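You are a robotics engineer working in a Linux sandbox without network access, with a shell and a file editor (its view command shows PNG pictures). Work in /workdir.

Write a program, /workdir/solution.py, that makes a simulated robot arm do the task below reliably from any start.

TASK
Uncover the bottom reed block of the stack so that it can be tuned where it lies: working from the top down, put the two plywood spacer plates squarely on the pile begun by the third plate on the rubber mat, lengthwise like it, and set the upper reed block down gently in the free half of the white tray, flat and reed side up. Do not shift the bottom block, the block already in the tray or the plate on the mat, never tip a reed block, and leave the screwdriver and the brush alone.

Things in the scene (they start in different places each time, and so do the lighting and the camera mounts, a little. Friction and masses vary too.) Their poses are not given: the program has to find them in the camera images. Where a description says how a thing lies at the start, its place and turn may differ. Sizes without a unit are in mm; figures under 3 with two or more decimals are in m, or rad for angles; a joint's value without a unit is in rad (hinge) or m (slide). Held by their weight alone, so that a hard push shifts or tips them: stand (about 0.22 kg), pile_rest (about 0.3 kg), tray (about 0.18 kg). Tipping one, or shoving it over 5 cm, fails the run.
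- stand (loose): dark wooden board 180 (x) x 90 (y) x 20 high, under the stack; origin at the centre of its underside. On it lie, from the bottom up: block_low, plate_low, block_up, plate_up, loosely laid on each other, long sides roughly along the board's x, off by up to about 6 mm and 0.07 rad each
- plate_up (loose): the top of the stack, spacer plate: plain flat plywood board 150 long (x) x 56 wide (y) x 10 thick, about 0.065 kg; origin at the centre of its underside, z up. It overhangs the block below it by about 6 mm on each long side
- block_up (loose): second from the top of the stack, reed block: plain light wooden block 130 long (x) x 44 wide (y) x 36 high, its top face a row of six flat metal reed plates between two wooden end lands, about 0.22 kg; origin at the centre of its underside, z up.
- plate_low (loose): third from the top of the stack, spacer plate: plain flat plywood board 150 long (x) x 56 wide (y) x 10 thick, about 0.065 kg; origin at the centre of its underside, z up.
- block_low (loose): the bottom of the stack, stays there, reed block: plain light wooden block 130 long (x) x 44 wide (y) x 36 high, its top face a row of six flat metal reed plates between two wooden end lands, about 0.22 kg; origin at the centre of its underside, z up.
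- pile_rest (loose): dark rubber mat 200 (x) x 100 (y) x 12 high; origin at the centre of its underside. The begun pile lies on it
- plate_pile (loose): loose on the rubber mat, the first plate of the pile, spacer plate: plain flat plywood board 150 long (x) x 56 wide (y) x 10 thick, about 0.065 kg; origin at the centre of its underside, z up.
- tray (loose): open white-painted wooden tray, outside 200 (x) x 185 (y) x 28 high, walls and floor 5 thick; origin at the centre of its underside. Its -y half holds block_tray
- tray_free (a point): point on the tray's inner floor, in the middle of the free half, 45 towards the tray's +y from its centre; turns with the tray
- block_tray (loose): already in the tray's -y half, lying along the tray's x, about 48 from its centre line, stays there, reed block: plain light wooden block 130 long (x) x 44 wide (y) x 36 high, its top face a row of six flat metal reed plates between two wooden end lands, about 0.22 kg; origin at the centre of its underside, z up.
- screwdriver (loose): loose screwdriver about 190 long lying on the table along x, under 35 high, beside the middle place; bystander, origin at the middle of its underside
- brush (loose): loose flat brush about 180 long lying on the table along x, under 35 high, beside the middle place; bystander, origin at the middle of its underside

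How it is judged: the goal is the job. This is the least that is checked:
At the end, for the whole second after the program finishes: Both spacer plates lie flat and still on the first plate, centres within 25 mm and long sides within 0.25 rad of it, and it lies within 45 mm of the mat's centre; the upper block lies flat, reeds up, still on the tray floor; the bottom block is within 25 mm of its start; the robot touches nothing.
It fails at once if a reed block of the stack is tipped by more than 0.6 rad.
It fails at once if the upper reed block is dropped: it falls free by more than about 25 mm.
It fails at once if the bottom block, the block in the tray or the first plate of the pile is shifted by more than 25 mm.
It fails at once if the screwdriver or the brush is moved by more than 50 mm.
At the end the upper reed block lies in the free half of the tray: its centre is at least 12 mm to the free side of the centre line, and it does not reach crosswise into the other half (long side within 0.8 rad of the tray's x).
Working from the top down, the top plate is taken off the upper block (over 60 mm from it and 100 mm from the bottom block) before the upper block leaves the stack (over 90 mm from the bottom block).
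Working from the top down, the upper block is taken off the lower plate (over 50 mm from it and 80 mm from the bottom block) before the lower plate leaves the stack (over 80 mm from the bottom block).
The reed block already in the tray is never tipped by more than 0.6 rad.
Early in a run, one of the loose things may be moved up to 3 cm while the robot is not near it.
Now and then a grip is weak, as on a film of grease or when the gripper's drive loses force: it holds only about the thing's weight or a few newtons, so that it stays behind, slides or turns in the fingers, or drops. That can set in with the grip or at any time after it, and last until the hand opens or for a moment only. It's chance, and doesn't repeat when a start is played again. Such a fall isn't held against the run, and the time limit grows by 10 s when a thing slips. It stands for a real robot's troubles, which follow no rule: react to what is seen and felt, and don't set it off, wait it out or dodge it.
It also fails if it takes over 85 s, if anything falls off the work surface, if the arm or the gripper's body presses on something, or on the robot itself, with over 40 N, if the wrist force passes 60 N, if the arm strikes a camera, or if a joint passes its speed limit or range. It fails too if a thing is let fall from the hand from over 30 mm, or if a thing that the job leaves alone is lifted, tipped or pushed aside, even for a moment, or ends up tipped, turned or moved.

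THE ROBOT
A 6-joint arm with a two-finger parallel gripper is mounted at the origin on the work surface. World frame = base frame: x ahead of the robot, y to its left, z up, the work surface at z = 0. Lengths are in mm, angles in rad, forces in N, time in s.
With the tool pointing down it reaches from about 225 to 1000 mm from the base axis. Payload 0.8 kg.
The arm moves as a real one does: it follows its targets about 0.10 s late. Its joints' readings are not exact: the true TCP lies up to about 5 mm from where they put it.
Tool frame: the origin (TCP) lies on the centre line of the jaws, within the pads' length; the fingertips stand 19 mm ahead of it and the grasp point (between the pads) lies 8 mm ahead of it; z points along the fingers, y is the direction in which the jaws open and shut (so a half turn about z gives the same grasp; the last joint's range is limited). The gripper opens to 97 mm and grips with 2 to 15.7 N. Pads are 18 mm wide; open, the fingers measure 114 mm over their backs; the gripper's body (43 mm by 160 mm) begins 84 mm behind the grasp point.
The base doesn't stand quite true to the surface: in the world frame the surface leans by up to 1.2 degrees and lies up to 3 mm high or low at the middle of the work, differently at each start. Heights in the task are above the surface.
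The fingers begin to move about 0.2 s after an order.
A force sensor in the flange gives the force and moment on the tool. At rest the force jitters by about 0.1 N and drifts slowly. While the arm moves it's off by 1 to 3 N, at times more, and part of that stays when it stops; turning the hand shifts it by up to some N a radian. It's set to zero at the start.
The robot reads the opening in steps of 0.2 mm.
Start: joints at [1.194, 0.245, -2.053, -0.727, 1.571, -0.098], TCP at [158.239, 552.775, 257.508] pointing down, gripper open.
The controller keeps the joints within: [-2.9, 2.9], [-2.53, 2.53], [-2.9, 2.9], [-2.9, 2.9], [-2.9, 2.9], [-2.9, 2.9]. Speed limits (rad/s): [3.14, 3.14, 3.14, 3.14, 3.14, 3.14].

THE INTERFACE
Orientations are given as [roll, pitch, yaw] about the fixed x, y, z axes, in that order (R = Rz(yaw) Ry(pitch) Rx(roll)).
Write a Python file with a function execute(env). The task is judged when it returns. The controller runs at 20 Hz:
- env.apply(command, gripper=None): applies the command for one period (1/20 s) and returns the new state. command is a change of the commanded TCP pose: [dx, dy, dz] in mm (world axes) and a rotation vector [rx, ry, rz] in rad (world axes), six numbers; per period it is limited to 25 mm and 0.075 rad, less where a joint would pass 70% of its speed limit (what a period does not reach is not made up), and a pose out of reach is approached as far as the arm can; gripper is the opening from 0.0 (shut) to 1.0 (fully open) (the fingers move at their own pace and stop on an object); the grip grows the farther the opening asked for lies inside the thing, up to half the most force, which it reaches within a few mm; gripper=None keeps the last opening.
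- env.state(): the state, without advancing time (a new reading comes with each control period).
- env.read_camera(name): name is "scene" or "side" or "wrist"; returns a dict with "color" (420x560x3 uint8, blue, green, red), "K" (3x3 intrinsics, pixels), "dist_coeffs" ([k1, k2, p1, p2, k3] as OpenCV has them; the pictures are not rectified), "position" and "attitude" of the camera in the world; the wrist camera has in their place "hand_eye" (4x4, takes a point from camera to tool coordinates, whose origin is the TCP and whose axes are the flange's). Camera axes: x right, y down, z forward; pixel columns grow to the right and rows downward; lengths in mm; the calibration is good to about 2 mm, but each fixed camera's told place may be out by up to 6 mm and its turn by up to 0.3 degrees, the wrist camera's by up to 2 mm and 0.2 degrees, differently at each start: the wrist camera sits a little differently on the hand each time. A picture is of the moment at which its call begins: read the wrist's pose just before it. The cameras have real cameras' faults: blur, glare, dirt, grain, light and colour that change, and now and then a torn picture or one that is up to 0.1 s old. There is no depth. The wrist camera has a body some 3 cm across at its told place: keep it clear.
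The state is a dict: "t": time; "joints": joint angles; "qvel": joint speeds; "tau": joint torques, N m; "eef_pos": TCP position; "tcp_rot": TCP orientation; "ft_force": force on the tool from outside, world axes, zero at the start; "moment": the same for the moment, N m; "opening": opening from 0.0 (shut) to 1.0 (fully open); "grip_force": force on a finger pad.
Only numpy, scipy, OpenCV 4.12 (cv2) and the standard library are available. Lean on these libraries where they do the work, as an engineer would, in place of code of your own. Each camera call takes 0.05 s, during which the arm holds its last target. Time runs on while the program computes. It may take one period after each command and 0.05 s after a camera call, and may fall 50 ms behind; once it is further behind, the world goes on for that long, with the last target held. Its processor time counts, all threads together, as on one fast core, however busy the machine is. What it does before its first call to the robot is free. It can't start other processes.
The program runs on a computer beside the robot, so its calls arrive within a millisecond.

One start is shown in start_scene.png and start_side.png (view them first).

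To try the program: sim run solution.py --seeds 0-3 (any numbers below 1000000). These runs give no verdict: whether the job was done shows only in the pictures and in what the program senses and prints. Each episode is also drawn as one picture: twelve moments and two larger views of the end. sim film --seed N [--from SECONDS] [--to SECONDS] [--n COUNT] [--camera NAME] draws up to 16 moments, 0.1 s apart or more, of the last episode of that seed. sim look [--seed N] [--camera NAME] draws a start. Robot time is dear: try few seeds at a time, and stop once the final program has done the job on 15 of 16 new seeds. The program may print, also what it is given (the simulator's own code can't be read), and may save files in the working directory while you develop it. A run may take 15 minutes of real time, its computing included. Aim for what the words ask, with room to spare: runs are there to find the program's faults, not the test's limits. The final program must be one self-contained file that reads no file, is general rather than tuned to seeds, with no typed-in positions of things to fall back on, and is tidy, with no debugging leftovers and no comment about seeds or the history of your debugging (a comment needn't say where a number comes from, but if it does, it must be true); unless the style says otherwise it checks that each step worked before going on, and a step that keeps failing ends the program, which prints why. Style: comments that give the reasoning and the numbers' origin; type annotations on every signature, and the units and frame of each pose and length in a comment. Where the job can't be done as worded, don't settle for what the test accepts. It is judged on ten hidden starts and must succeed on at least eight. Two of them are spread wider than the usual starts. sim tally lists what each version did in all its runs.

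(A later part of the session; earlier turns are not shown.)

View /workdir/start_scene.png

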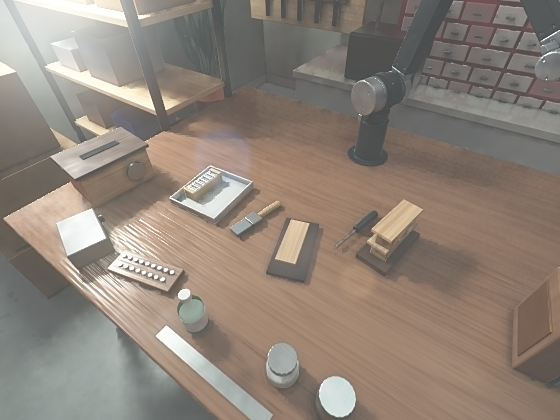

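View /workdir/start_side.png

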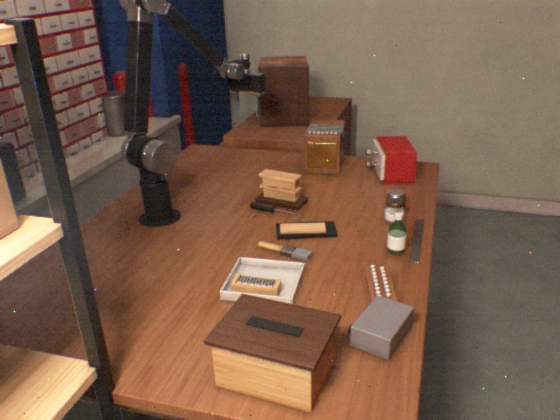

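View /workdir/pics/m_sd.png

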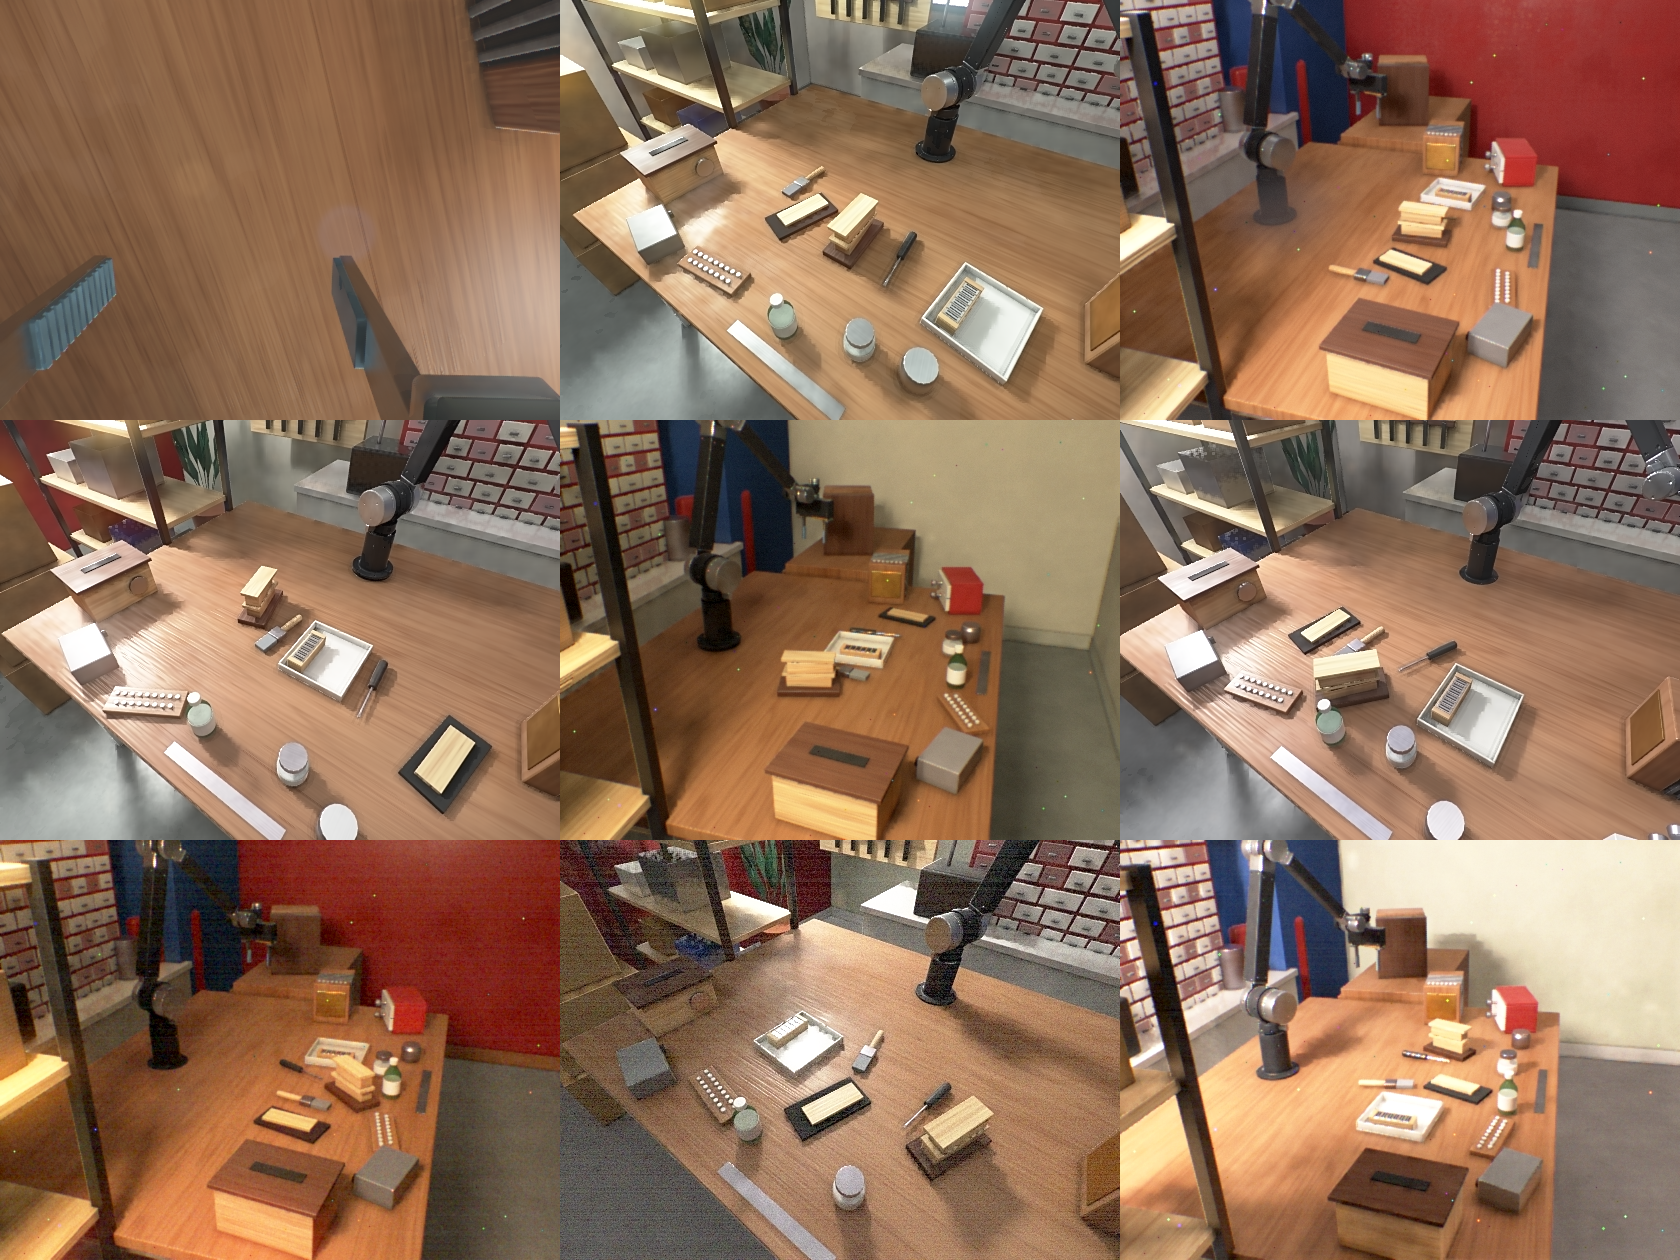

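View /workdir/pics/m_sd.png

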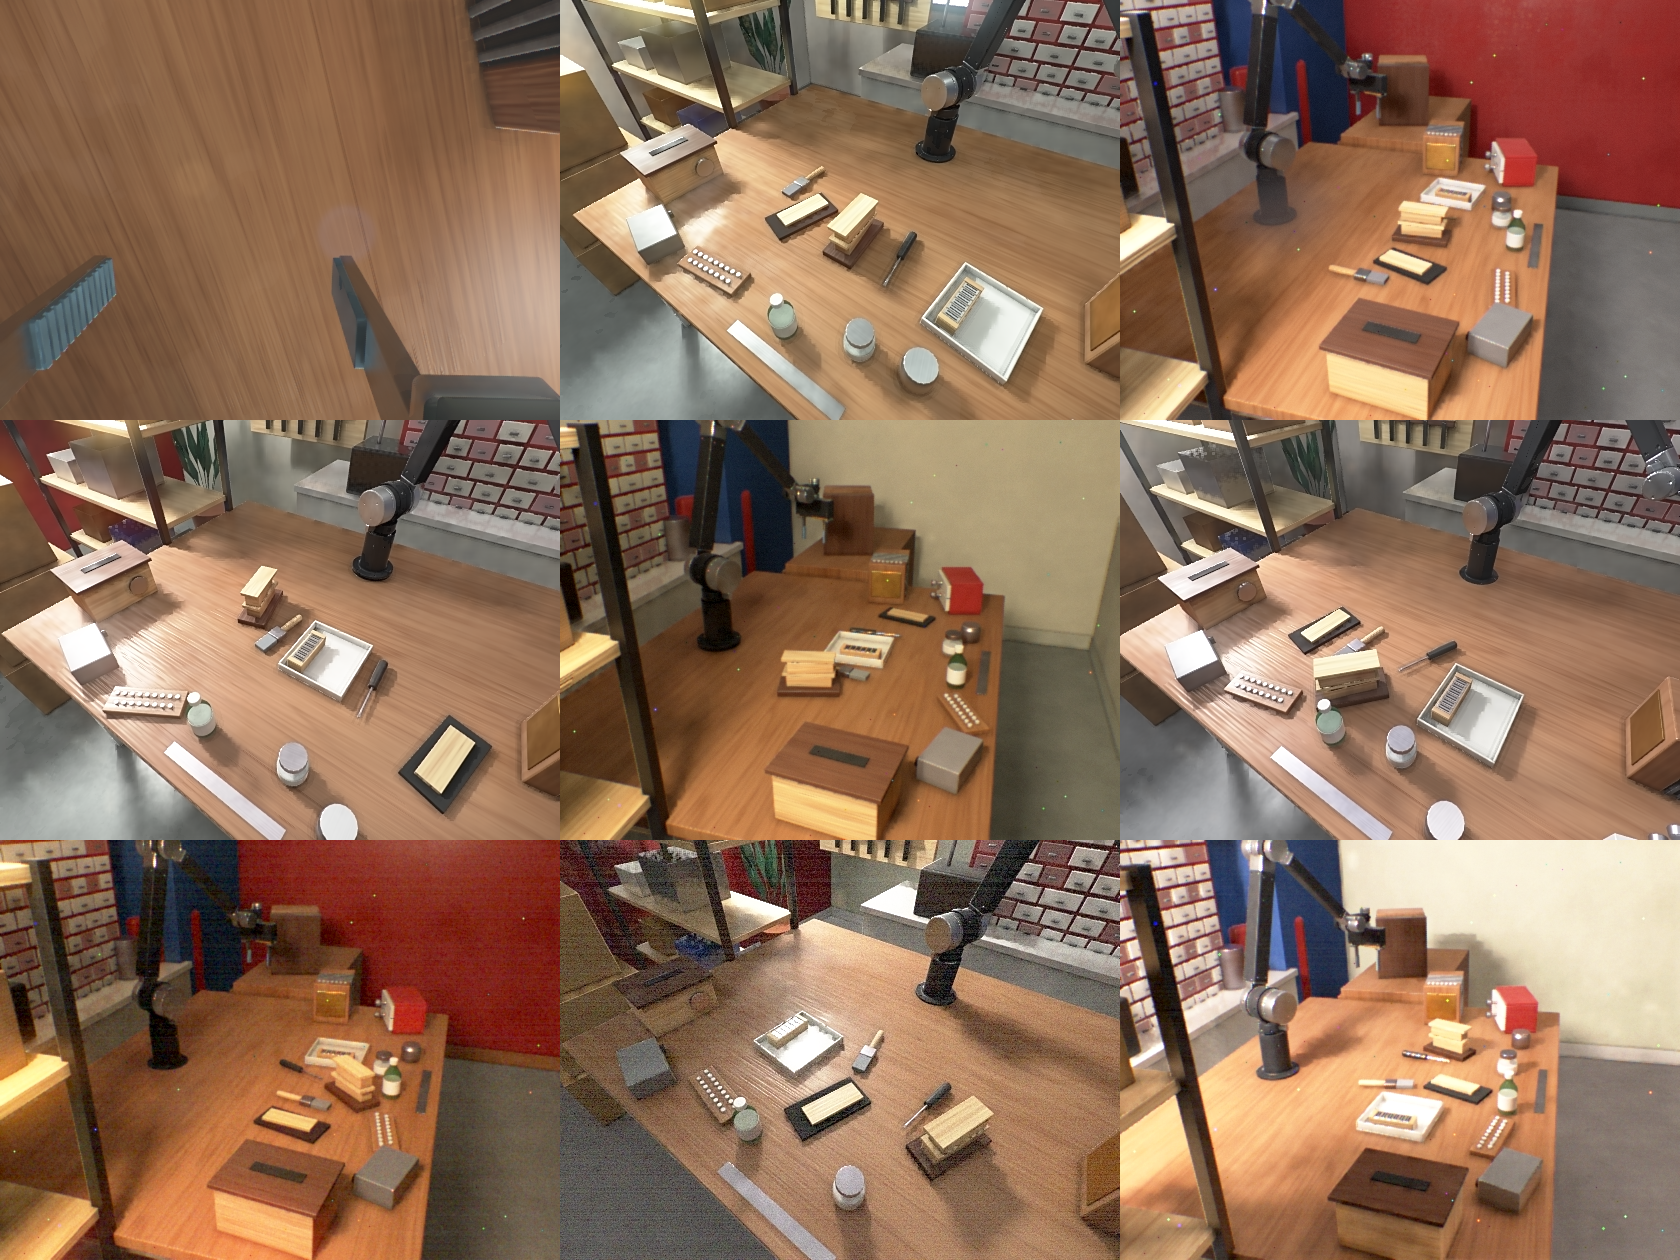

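```bash
cd /workdir; mkdir -p data; cat > probe.py <<'E'
import numpy as np, pickle, time, cv2
from scipy.spatial.transform import Rotation as Rot
def execute(env):
    np.set_printoptions(precision=3,suppress=True,linewidth=150)
    s=env.state(); print(s)
    for n in ('scene','side','wrist'):
        c=env.read_camera(n); print(n,{k:v for k,v in c.items() if k!='color'})
    print(env.state()['t'])
E
sim run probe.py --seeds 0; ls pics
```

```text
seed 0: ran (1.45 s)
  peaks (forces smoothed over 0.04 s; joint_speed as a share of its limit): {'wrist_N': 0.02, 'joint_speed': 0.0}
  printed:
    {'t': 0.0, 'joints': array([ 1.194,  0.246, -2.053, -0.726,  1.571, -0.098]), 'qvel': array([ 0.001, -0.001, -0.002, -0.   , -0.001,  0.   ]), 'tau': array([ -0.016, -18.713,   9.921,  -1.502,  -0.007,   0.008]), 'eef_pos': array([158.072, 552.354, 256.745]), 'tcp_rot': array([-3.141,  0.002,  1.292]), 'ft_force': array([0., 0., 0.]), 'moment': array([-0., -0.,  0.]), 'grip_force': 0.0, 'opening': 1.000890637945319}
    scene {'K': array([[305.083,   0.   , 279.792],
           [  0.   , 305.083, 209.792],
           [  0.   ,   0.   ,   1.   ]]), 'dist_coeffs': array([0., 0., 0., 0., 0.]), 'position': array([982.493, 274.451, 678.341]), 'attitude': array([-2.375, -0.017,  2.188])}
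    side {'K': array([[529.433,   0.   , 294.2  ],
           [  0.   , 529.433, 221.983],
           [  0.   ,   0.   ,   1.   ]]), 'dist_coeffs': array([-0.002,  0.   ,  0.   ,  0.   ,  0.   ]), 'position': array([  919.551, -1514.152,   774.054]), 'attitude': array([-1.996, -0.012,  0.272])}
    wrist {'K': array([[369.367,   0.   , 276.933],
           [  0.   , 369.367, 209.617],
           [  0.   ,   0.   ,   1.   ]]), 'dist_coeffs': array([0.043, 0.   , 0.   , 0.   , 0.   ]), 'hand_eye': array([[  -0.001,   -0.968,   -0.252,   67.56 ],
           [   1.   ,   -0.001,   -0.001,   23.084],
           [   0.   ,   -0.252,    0.968, -134.188],
           [   0.   ,    0.   ,    0.   ,    1.   ]])}
    0.15
1 run
look_1.png
look_10.png
look_11.png
look_12.png
look_13.png
look_14.png
look_15.png
look_16.png
look_17.png
look_18.png
look_19.png
look_2.png
look_20.png
look_3.png
look_4.png
look_5.png
look_6.png
look_7.png
look_8.png
look_9.png
m_sc.png
m_sd.png
sc_10.png
sc_2.png
sc_3.png
sc_4.png
sc_5.png
sc_6.png
sc_7.png
sc_8.png
sc_9.png
sd_10.png
sd_2.png
sd_3.png
sd_4.png
sd_5.png
sd_6.png
sd_7.png
sd_8.png
sd_9.png
```

```bash
cd /workdir; cat > probe.py <<'E'
import numpy as np, pickle, time, cv2, os
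from scipy.spatial.transform import Rotation as Rot
def execute(env):
    np.set_printoptions(precision=3,suppress=True,linewidth=150)
    s=env.state(); out=[]; log=[]
    cmd=[s['eef_pos'].copy(),Rot.from_euler('xyz',s['tcp_rot'])]
    def shot(n):
        s=env.state(); c=env.read_camera(n); out.append((n,s,c))
    def move(p,yaw,pitch=0,v=400):
        R=Rot.from_euler('xyz',[np.pi,pitch,yaw]); d=np.array(p)-cmd[0]; r=(R*cmd[1].inv()).as_rotvec()
        n=int(max(np.linalg.norm(d)/v,np.linalg.norm(r)/1.2,.2)*1.57*20)+1
        u=np.diff((1-np.cos(np.linspace(0,np.pi,n+1)))/2)
        for k in u: log.append(env.apply(np.r_[d*k,r*k]))
        cmd[0]=np.array(p,float);cmd[1]=R
        for k in range(6): log.append(env.apply(np.zeros(6)))
        s=env.state(); print(round(s['t'],2),s['eef_pos']-p,s['tcp_rot'],s['joints'],s['ft_force'])
    shot('scene');shot('side')
    for y in (250,0,-250):
        move([520,y,380],0); shot('wrist')
    shot('scene');shot('side')
    pickle.dump((out,log),open(f'/workdir/data/s{len(os.listdir("/workdir/data")):02d}_{time.time_ns()%100000}.pkl','wb'))
E
sim run probe.py --seeds 0-5; ls data
```

```text
seed 0: ran (6.5 s)
  peaks (forces smoothed over 0.04 s; joint_speed as a share of its limit): {'wrist_N': 0.93, 'joint_speed': 0.23}
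  printed:
    2.35 [-0.27   0.303  0.702] [-3.141 -0.002 -0.   ] [ 0.351  0.103 -1.872 -0.406  1.57   0.351] [ 8.202 -9.327 -0.348]
    3.7 [ 0.725 -0.149  0.633] [ 3.141 -0.001 -0.001] [-0.109 -0.01  -1.992 -0.412  1.57  -0.108] [ 8.493 -9.3   -0.478]
    5.05 [-0.653  0.906  1.083] [ 3.141 -0.003  0.   ] [-0.546  0.1   -1.875 -0.407  1.572 -0.546] [ 8.212 -9.357 -0.2  ]
seed 1: ran (6.5 s)
  peaks (forces smoothed over 0.04 s; joint_speed as a share of its limit): {'wrist_N': 0.94, 'joint_speed': 0.23}
  printed:
    2.35 [-0.289  0.299  0.648] [-3.142 -0.002 -0.   ] [ 0.351  0.103 -1.873 -0.406  1.57   0.351] [-8.92   0.52  -0.351]
    3.7 [ 0.748 -0.131  0.657] [ 3.141 -0.001 -0.001] [-0.109 -0.01  -1.992 -0.412  1.57  -0.108] [-8.329  0.531 -0.798]
    5.05 [-0.632  0.928  1.098] [ 3.141 -0.003  0.   ] [-0.546  0.1   -1.875 -0.407  1.572 -0.546] [-8.937  0.281  0.214]
seed 2: ran (6.5 s)
  peaks (forces smoothed over 0.04 s; joint_speed as a share of its limit): {'wrist_N': 0.94, 'joint_speed': 0.23}
  printed:
    2.35 [-0.309  0.297  0.647] [-3.142 -0.002 -0.   ] [ 0.351  0.103 -1.873 -0.406  1.57   0.351] [-3.379 -1.235  0.306]
    3.7 [ 0.731 -0.139  0.64 ] [ 3.141 -0.001 -0.001] [-0.109 -0.01  -1.992 -0.412  1.57  -0.108] [-2.708 -1.833  0.424]
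    5.05 [-0.642  0.922  1.1  ] [ 3.141 -0.003  0.   ] [-0.546  0.1   -1.875 -0.407  1.572 -0.546] [-3.114 -1.268 -0.068]
seed 3: ran (6.5 s)
  peaks (forces smoothed over 0.04 s; joint_speed as a share of its limit): {'wrist_N': 0.93, 'joint_speed': 0.23}
  printed:
    2.35 [-0.321  0.305  0.637] [-3.142 -0.002 -0.   ] [ 0.351  0.103 -1.873 -0.406  1.57   0.351] [-0.13  -2.685 -0.514]
    3.7 [ 0.718 -0.129  0.635] [ 3.141 -0.001 -0.001] [-0.109 -0.01  -1.992 -0.412  1.57  -0.108] [-0.012 -2.811 -0.992]
    5.05 [-0.658  0.927  1.097] [ 3.141 -0.003  0.   ] [-0.546  0.1   -1.875 -0.407  1.572 -0.546] [ 0.348 -2.699 -1.028]
seed 4: ran (6.5 s)
  peaks (forces smoothed over 0.04 s; joint_speed as a share of its limit): {'wrist_N': 0.94, 'joint_speed': 0.23}
  printed:
    2.35 [-0.291  0.31   0.621] [-3.142 -0.002 -0.   ] [ 0.351  0.103 -1.873 -0.406  1.57   0.351] [0.287 7.047 0.094]
    3.7 [ 0.743 -0.129  0.651] [ 3.141 -0.001 -0.001] [-0.109 -0.01  -1.992 -0.412  1.57  -0.108] [ 1.089  7.093 -0.038]
    5.05 [-0.627  0.93   1.104] [ 3.141 -0.003  0.   ] [-0.546  0.1   -1.875 -0.407  1.572 -0.546] [ 0.878  7.294 -0.378]
seed 5: ran (6.5 s)
  peaks (forces smoothed over 0.04 s; joint_speed as a share of its limit): {'wrist_N': 0.95, 'joint_speed': 0.23}
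  printed:
    2.35 [-0.302  0.299  0.604] [-3.142 -0.002 -0.   ] [ 0.351  0.103 -1.873 -0.406  1.57   0.351] [ 4.607 -1.577  0.183]
    3.7 [ 0.73  -0.139  0.635] [ 3.141 -0.001 -0.001] [-0.109 -0.01  -1.992 -0.412  1.57  -0.108] [ 5.322 -1.665 -0.063]
    5.05 [-0.646  0.916  1.088] [ 3.141 -0.003  0.   ] [-0.546  0.1   -1.875 -0.407  1.572 -0.546] [ 4.593 -1.122  0.09 ]
seed 0 drawn, picture: /workdir/pics/film_7_0.png
seed 1 drawn, picture: /workdir/pics/film_7_1.png
seed 2 drawn, picture: /workdir/pics/film_7_2.png
seed 3 drawn, picture: /workdir/pics/film_7_3.png
seed 4 drawn, picture: /workdir/pics/film_7_4.png
seed 5 drawn, picture: /workdir/pics/film_7_5.png
6 run
s00_28734.pkl
s01_9296.pkl
s02_47255.pkl
s03_46824.pkl
s04_41793.pkl
s05_84214.pkl
```

```bash
cd /workdir; python3 -c "
import cv2,numpy as np,pickle,glob
rows=[]
for f in sorted(glob.glob('data/s*.pkl')):
  o,l=pickle.load(open(f,'rb')); rows.append(np.hstack([o[i][2]['color'] for i in (0,2,3,4)]))
  print(o[0][2]['position'],o[0][2]['K'][0],o[2][2]['K'][0],o[2][2]['dist_coeffs'][0],o[2][2]['hand_eye'][:3,3])
cv2.imwrite('pics/a.png',np.vstack(rows[:3]));cv2.imwrite('pics/b.png',np.vstack(rows[3:]))
np.set_printoptions(precision=2,suppress=True,linewidth=150)
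for s in l[35:75]: print(round(s['t'],2),s['eef_pos'],s['ft_force'],s['moment'])
"
```

View /workdir/pics/a.png

View /workdir/pics/b.png

```text
[982.49258749 274.45077876 678.34085896] [305.08333333   0.         279.79166667] [369.36666667   0.         276.93333333] 0.043 [  67.55987979   23.08354378 -134.18784545]
[999.23061897 278.97001609 663.68852348] [305.08333333   0.         279.79166667] [369.36666667   0.         276.93333333] 0.043 [  67.55775529   23.08666909 -134.19258343]
[987.6142131  268.87982826 668.22742083] [305.08333333   0.         279.79166667] [369.36666667   0.         276.93333333] 0.043 [  67.55887456   23.08450835 -134.18898   ]
[995.46108302 261.25696838 625.41063242] [305.08333333   0.         279.79166667] [369.36666667   0.         276.93333333] 0.043 [  67.55979337   23.08448046 -134.18980183]
[1006.08090754  300.10214321  654.84187311] [305.08333333   0.         279.79166667] [369.36666667   0.         276.93333333] 0.043 [  67.56063209   23.08413217 -134.18984856]
[988.82576211 258.43287707 662.4165441 ] [305.08333333   0.         279.79166667] [369.36666667   0.         276.93333333] 0.043 [  67.55765996   23.08610624 -134.19127748]
1.9 [502.91 260.47 377.15] [ 5.08 -1.89  0.29] [-0.11 -0.28 -0.1 ]
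1.95 [508.55 256.61 378.83] [ 4.43 -2.14  0.67] [-0.13 -0.28 -0.1 ]
2.0 [513.08 253.7  379.98] [ 5.33 -1.89  0.8 ] [-0.12 -0.31 -0.12]
2.05 [516.33 251.64 380.63] [ 6.32 -2.08  0.43] [-0.14 -0.35 -0.14]
2.1 [518.29 250.52 380.86] [ 5.1  -2.17  0.46] [-0.12 -0.26 -0.1 ]
2.15 [519.14 250.16 380.81] [ 4.65 -1.71  0.02] [-0.14 -0.3  -0.11]
2.2 [519.38 250.19 380.66] [ 4.42 -1.51 -0.37] [-0.1  -0.29 -0.11]
2.25 [519.48 250.23 380.56] [ 4.26 -1.44 -0.2 ] [-0.09 -0.27 -0.11]
2.3 [519.59 250.26 380.57] [ 4.63 -1.72  0.11] [-0.09 -0.28 -0.11]
2.35 [519.7 250.3 380.6] [ 4.61 -1.58  0.18] [-0.09 -0.28 -0.12]
2.45 [519.9  250.3  380.68] [ 4.58 -1.73  0.21] [-0.09 -0.29 -0.12]
2.5 [520.07 249.93 380.69] [ 4.69 -1.13  0.68] [-0.05 -0.27 -0.12]
2.55 [521.01 247.96 380.68] [ 4.25 -1.09 -0.02] [-0.05 -0.24 -0.1 ]
2.6 [522.71 243.51 380.66] [ 6.   -0.78  0.86] [-0.04 -0.33 -0.13]
2.65 [523.42 235.69 380.18] [ 5.27 -0.83  1.33] [-0.05 -0.33 -0.12]
2.7 [523.24 224.84 379.6 ] [ 5.57 -0.39  0.65] [-0.03 -0.28 -0.12]
2.75 [522.97 211.6  379.36] [ 4.98 -0.83 -0.46] [-0.04 -0.31 -0.13]
2.8 [522.93 196.35 379.45] [ 5.92 -0.98  0.08] [-0.08 -0.3  -0.12]
2.85 [522.99 179.39 379.67] [ 5.15 -0.97 -0.44] [-0.08 -0.33 -0.13]
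2.9 [523.02 161.11 379.88] [ 6.32 -1.65 -0.29] [-0.07 -0.32 -0.14]
2.95 [523.03 141.95 380.05] [ 6.24 -1.64  0.8 ] [-0.06 -0.3  -0.14]
3.0 [523.03 122.39 380.19] [ 5.72 -3.85  0.74] [-0.11 -0.32 -0.14]
3.05 [523.  102.9 380.3] [ 5.49 -2.31 -1.74] [-0.14 -0.33 -0.13]
3.1 [522.97  83.96 380.4 ] [ 4.31 -1.97  0.81] [-0.11 -0.29 -0.12]
3.15 [522.93  66.04 380.46] [ 4.64 -4.02  0.35] [-0.14 -0.33 -0.13]
3.2 [522.89  49.58 380.49] [ 6.67 -3.05  2.08] [-0.13 -0.34 -0.15]
3.25 [522.84  34.97 380.5 ] [ 4.49 -1.72  2.24] [-0.11 -0.28 -0.12]
3.3 [522.8   22.58 380.47] [ 5.04 -2.23  2.95] [-0.11 -0.33 -0.15]
3.35 [522.76  12.71 380.42] [ 5.67 -2.11  0.96] [-0.15 -0.3  -0.13]
3.4 [522.7    5.62 380.36] [ 4.85 -2.87 -0.54] [-0.19 -0.34 -0.14]
3.45 [522.5    1.54 380.31] [ 4.31 -3.   -0.06] [-0.17 -0.32 -0.13]
3.5 [522.06  -0.04 380.25] [ 5.24 -2.41 -0.86] [-0.16 -0.34 -0.15]
3.55 [521.62  -0.24 380.27] [ 5.24 -2.29 -0.44] [-0.13 -0.32 -0.12]
3.6 [521.24  -0.19 380.38] [ 4.78 -1.5  -0.24] [-0.1  -0.32 -0.13]
3.65 [520.95  -0.16 380.52] [ 5.   -1.46 -0.54] [-0.12 -0.31 -0.13]
3.7 [520.73  -0.14 380.64] [ 5.32 -1.67 -0.06] [-0.12 -0.32 -0.13]
3.8 [520.45  -0.11 380.77] [ 5.16 -2.29 -0.12] [-0.14 -0.31 -0.12]
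3.85 [520.36  -0.33 380.8 ] [ 4.76 -2.09 -0.36] [-0.09 -0.29 -0.11]
3.9 [520.29  -2.42 380.82] [ 5.23 -0.21 -1.11] [-0.03 -0.31 -0.13]
3.95 [520.25  -7.32 380.84] [ 4.17 -0.54  0.41] [-0.03 -0.27 -0.1 ]
```

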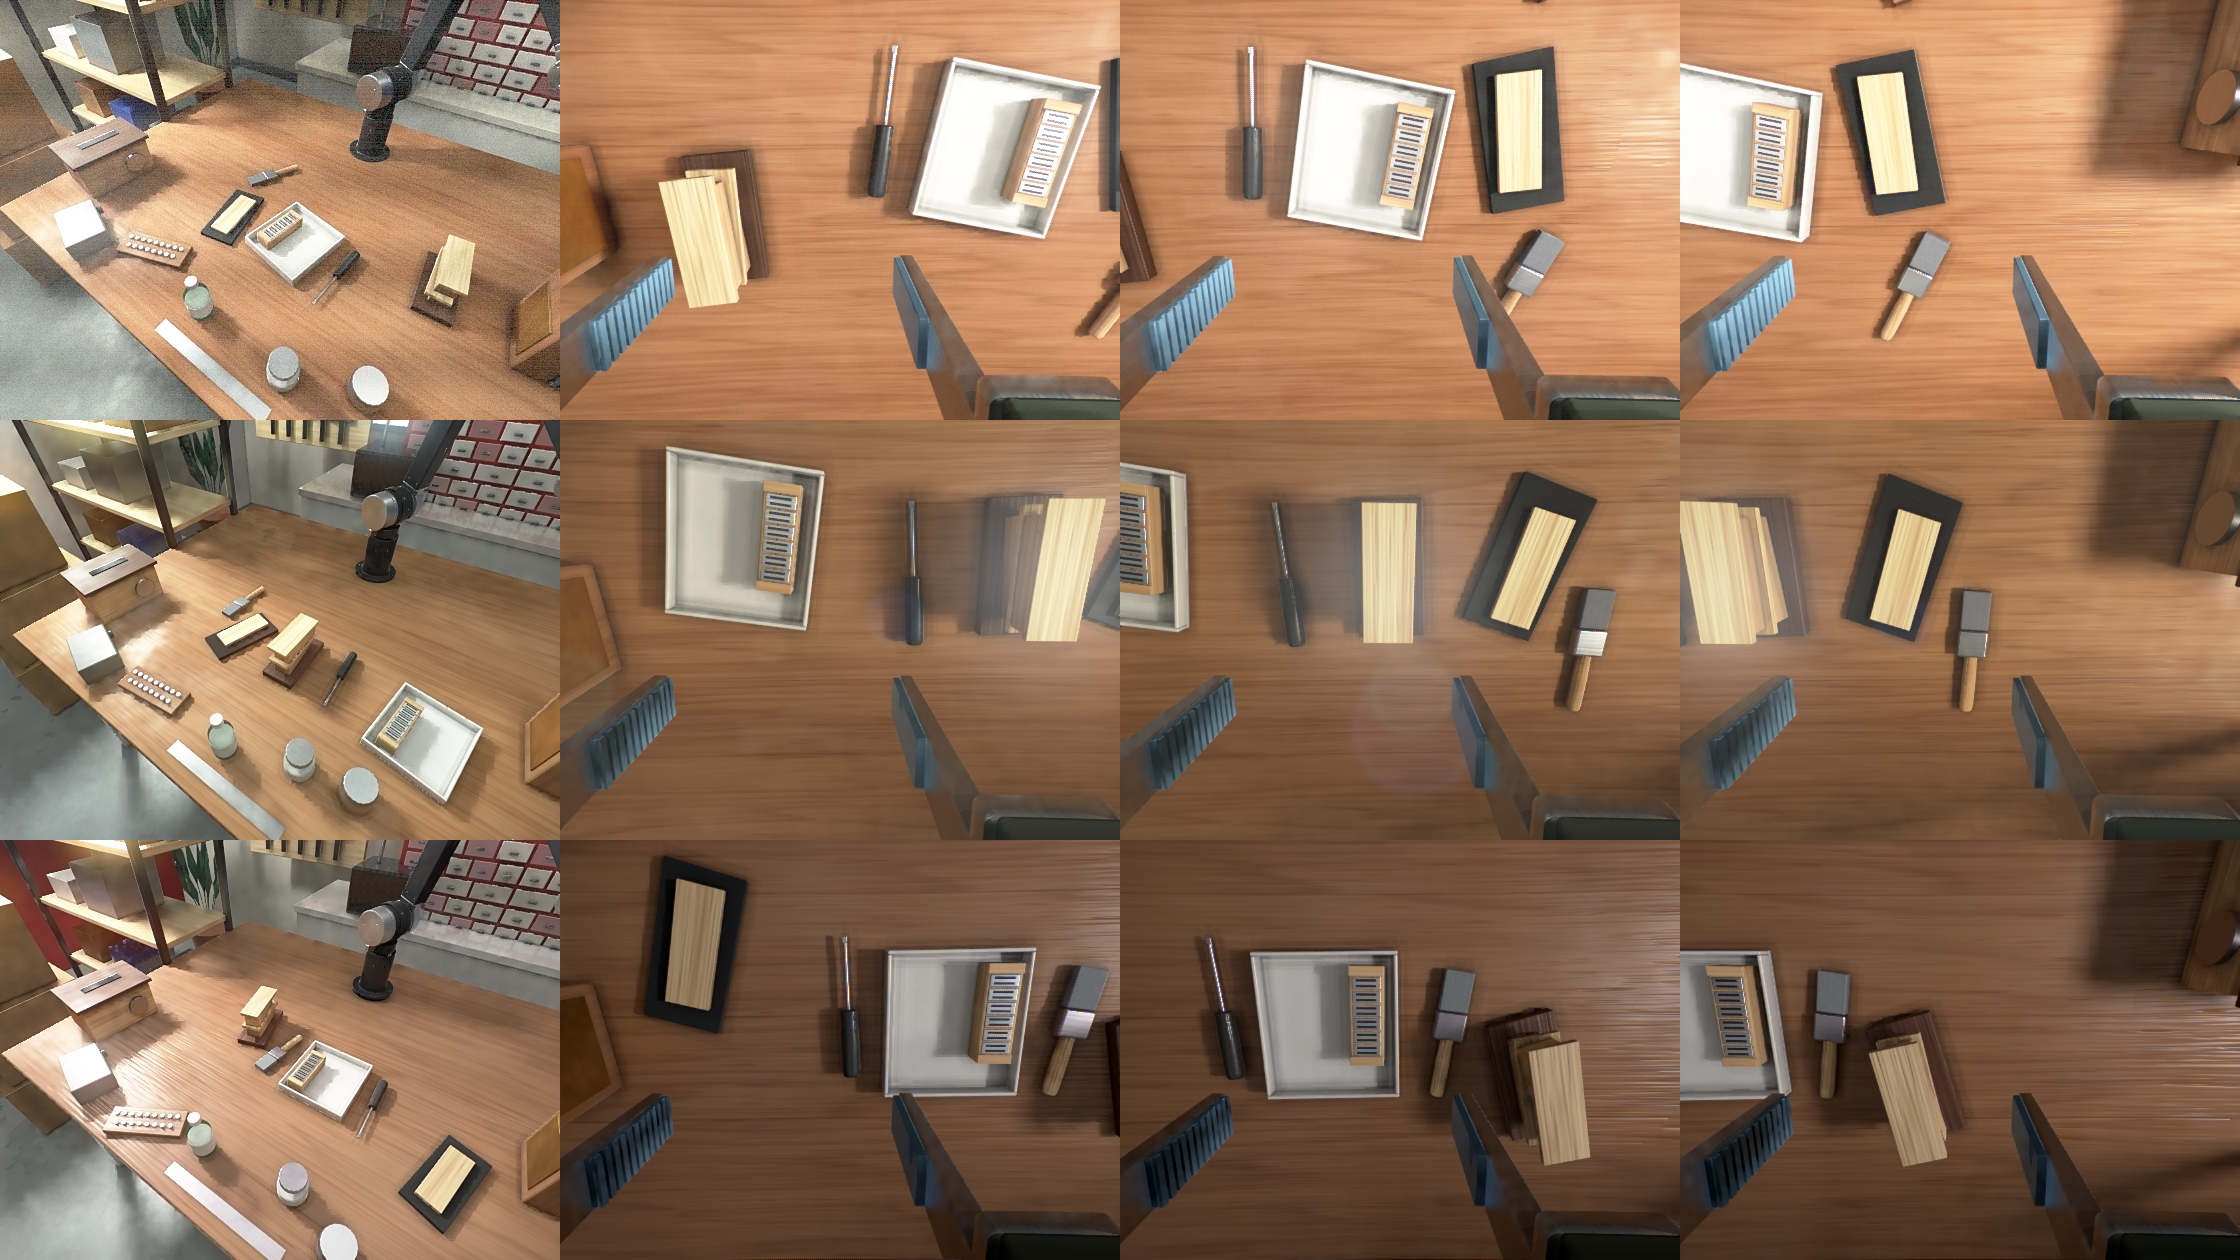

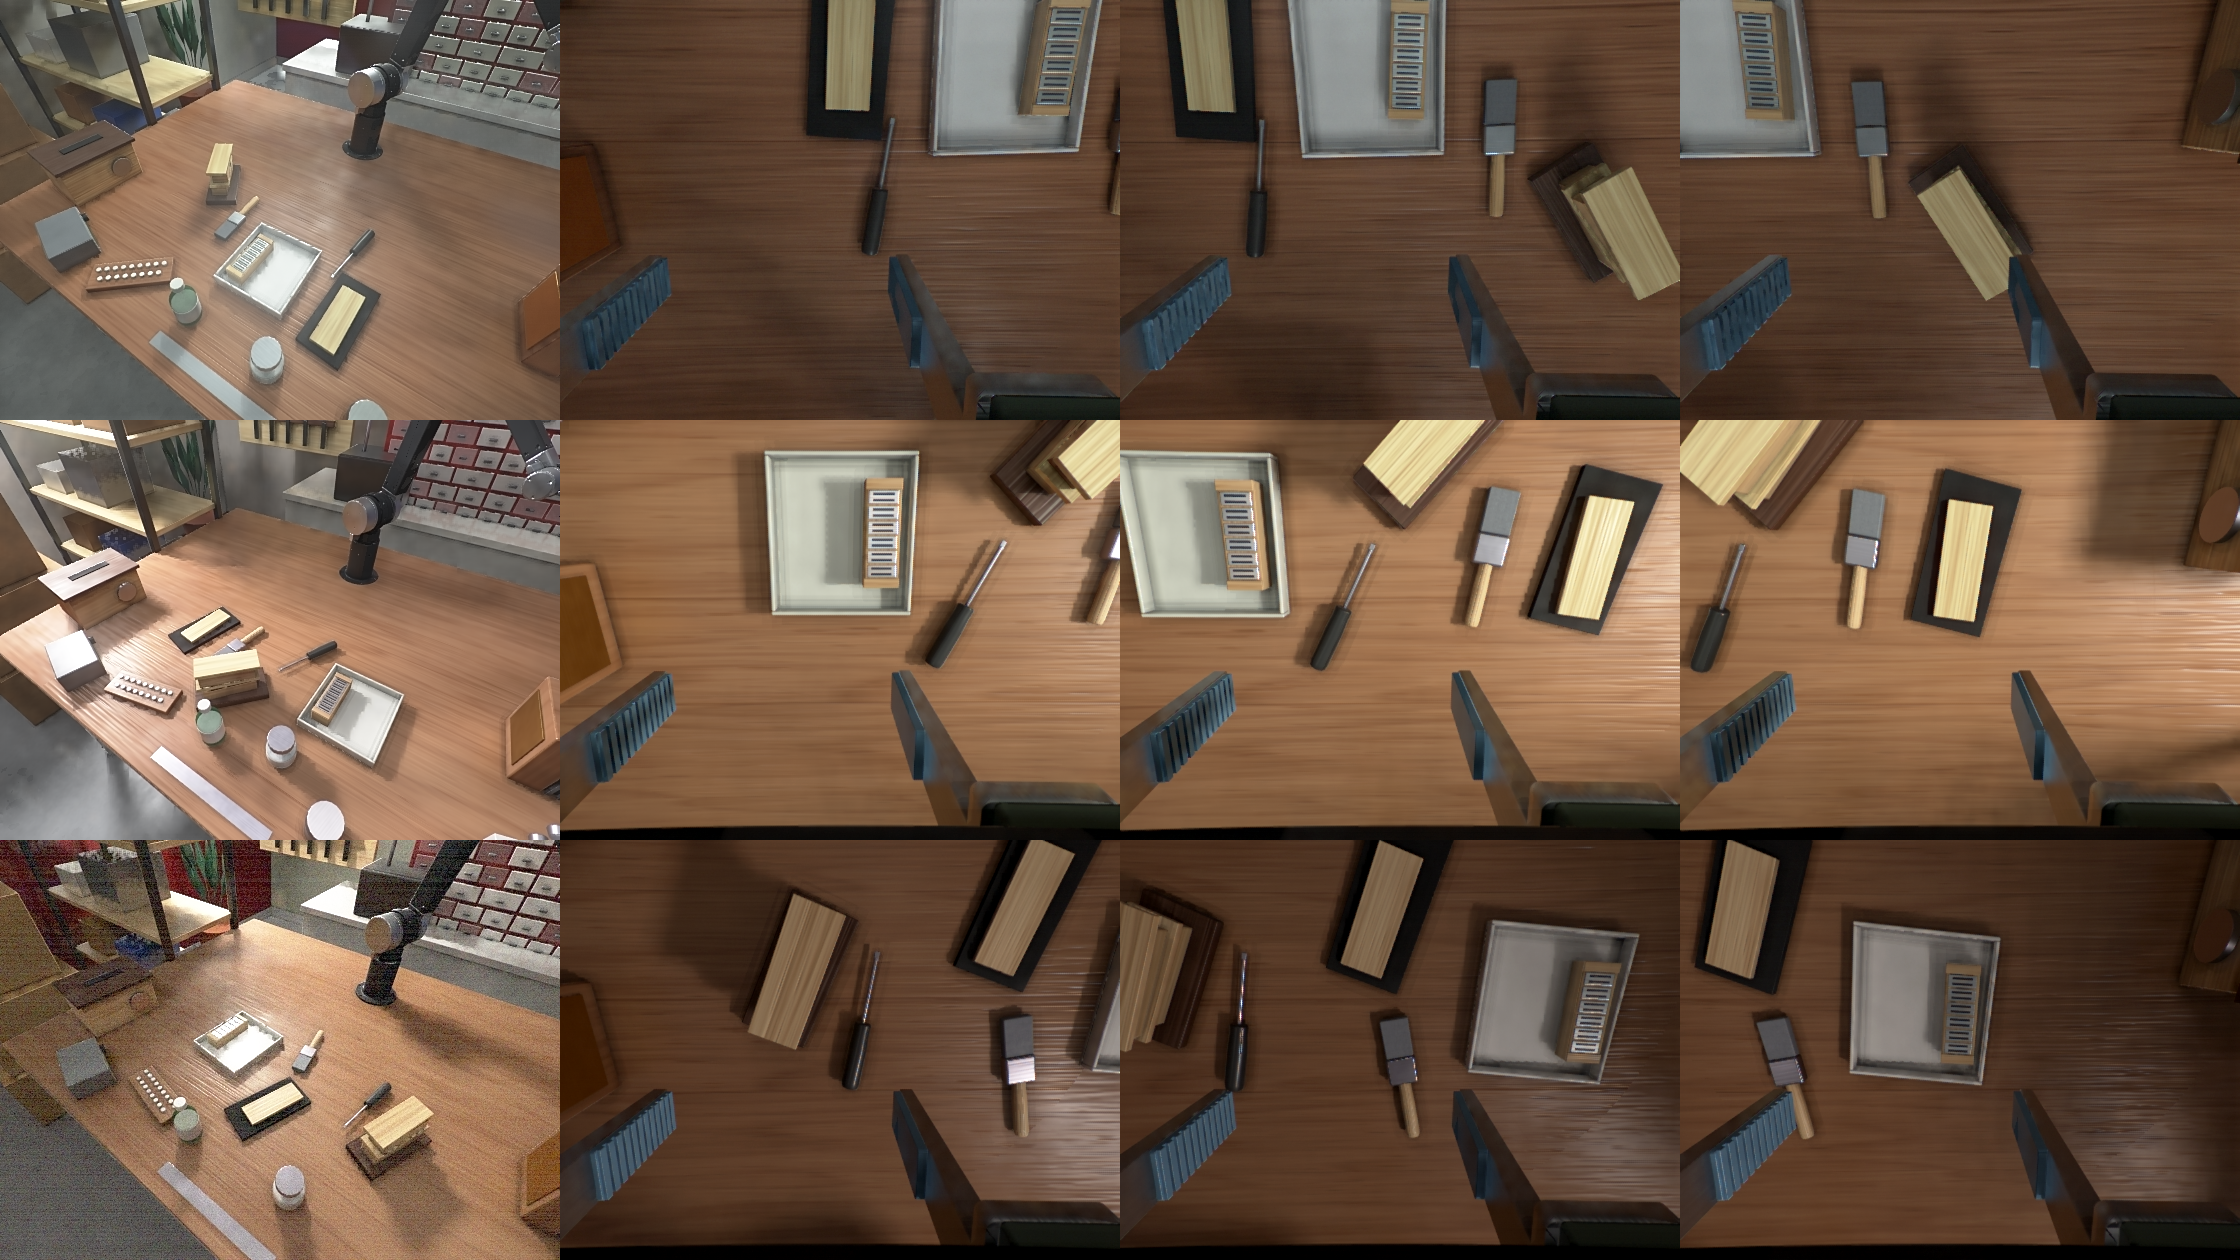

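```bash
cd /workdir; cat > t1.py <<'E'
import cv2,numpy as np,pickle,glob
from scipy.spatial.transform import Rotation as Rot
rows=[];F=[]
for f,i,c in zip(sorted(glob.glob('data/s*.pkl')),(3,2,3,3,2,4),((560,-60),(570,300),(490,-10),(670,-50),(570,170),(490,-300))):
  o,l=pickle.load(open(f,'rb')); n,s,cam=o[i]
  T=np.eye(4);T[:3,:3]=Rot.from_euler('xyz',s['tcp_rot']).as_matrix();T[:3,3]=s['eef_pos'];T=T@cam['hand_eye']
  im=cv2.undistort(cam['color'],cam['K'],cam['dist_coeffs']);P=cam['K']@np.linalg.inv(T)[:3]
  G=np.array([[0,-.4,c[0]+110],[-.4,0,c[1]+70],[0,0,41],[0,0,1]])
  r=cv2.warpPerspective(im,P@G,(350,550),flags=cv2.WARP_INVERSE_MAP|cv2.INTER_CUBIC)
  L=np.log(r.astype(np.float32)+10); g=L[...,0]-L[...,2]
  rows.append(np.vstack([r,cv2.cvtColor(np.clip(200+g*200,0,255).astype(np.uint8),cv2.COLOR_GRAY2BGR)]))
  L=np.log(o[3][2]['color'].astype(np.float32)+10)
  F.append(np.hstack([cv2.normalize(x,None,0,255,cv2.NORM_MINMAX).astype(np.uint8) for x in (2*L[...,1]-L[...,0],L[...,1],2*L[...,0]-L[...,2])]))
cv2.imwrite('pics/a.png',np.hstack(rows));cv2.imwrite('pics/b.png',np.vstack([F[0],F[1],F[5]]))
E
python3 t1.py
```

View /workdir/pics/a.png

View /workdir/pics/b.png

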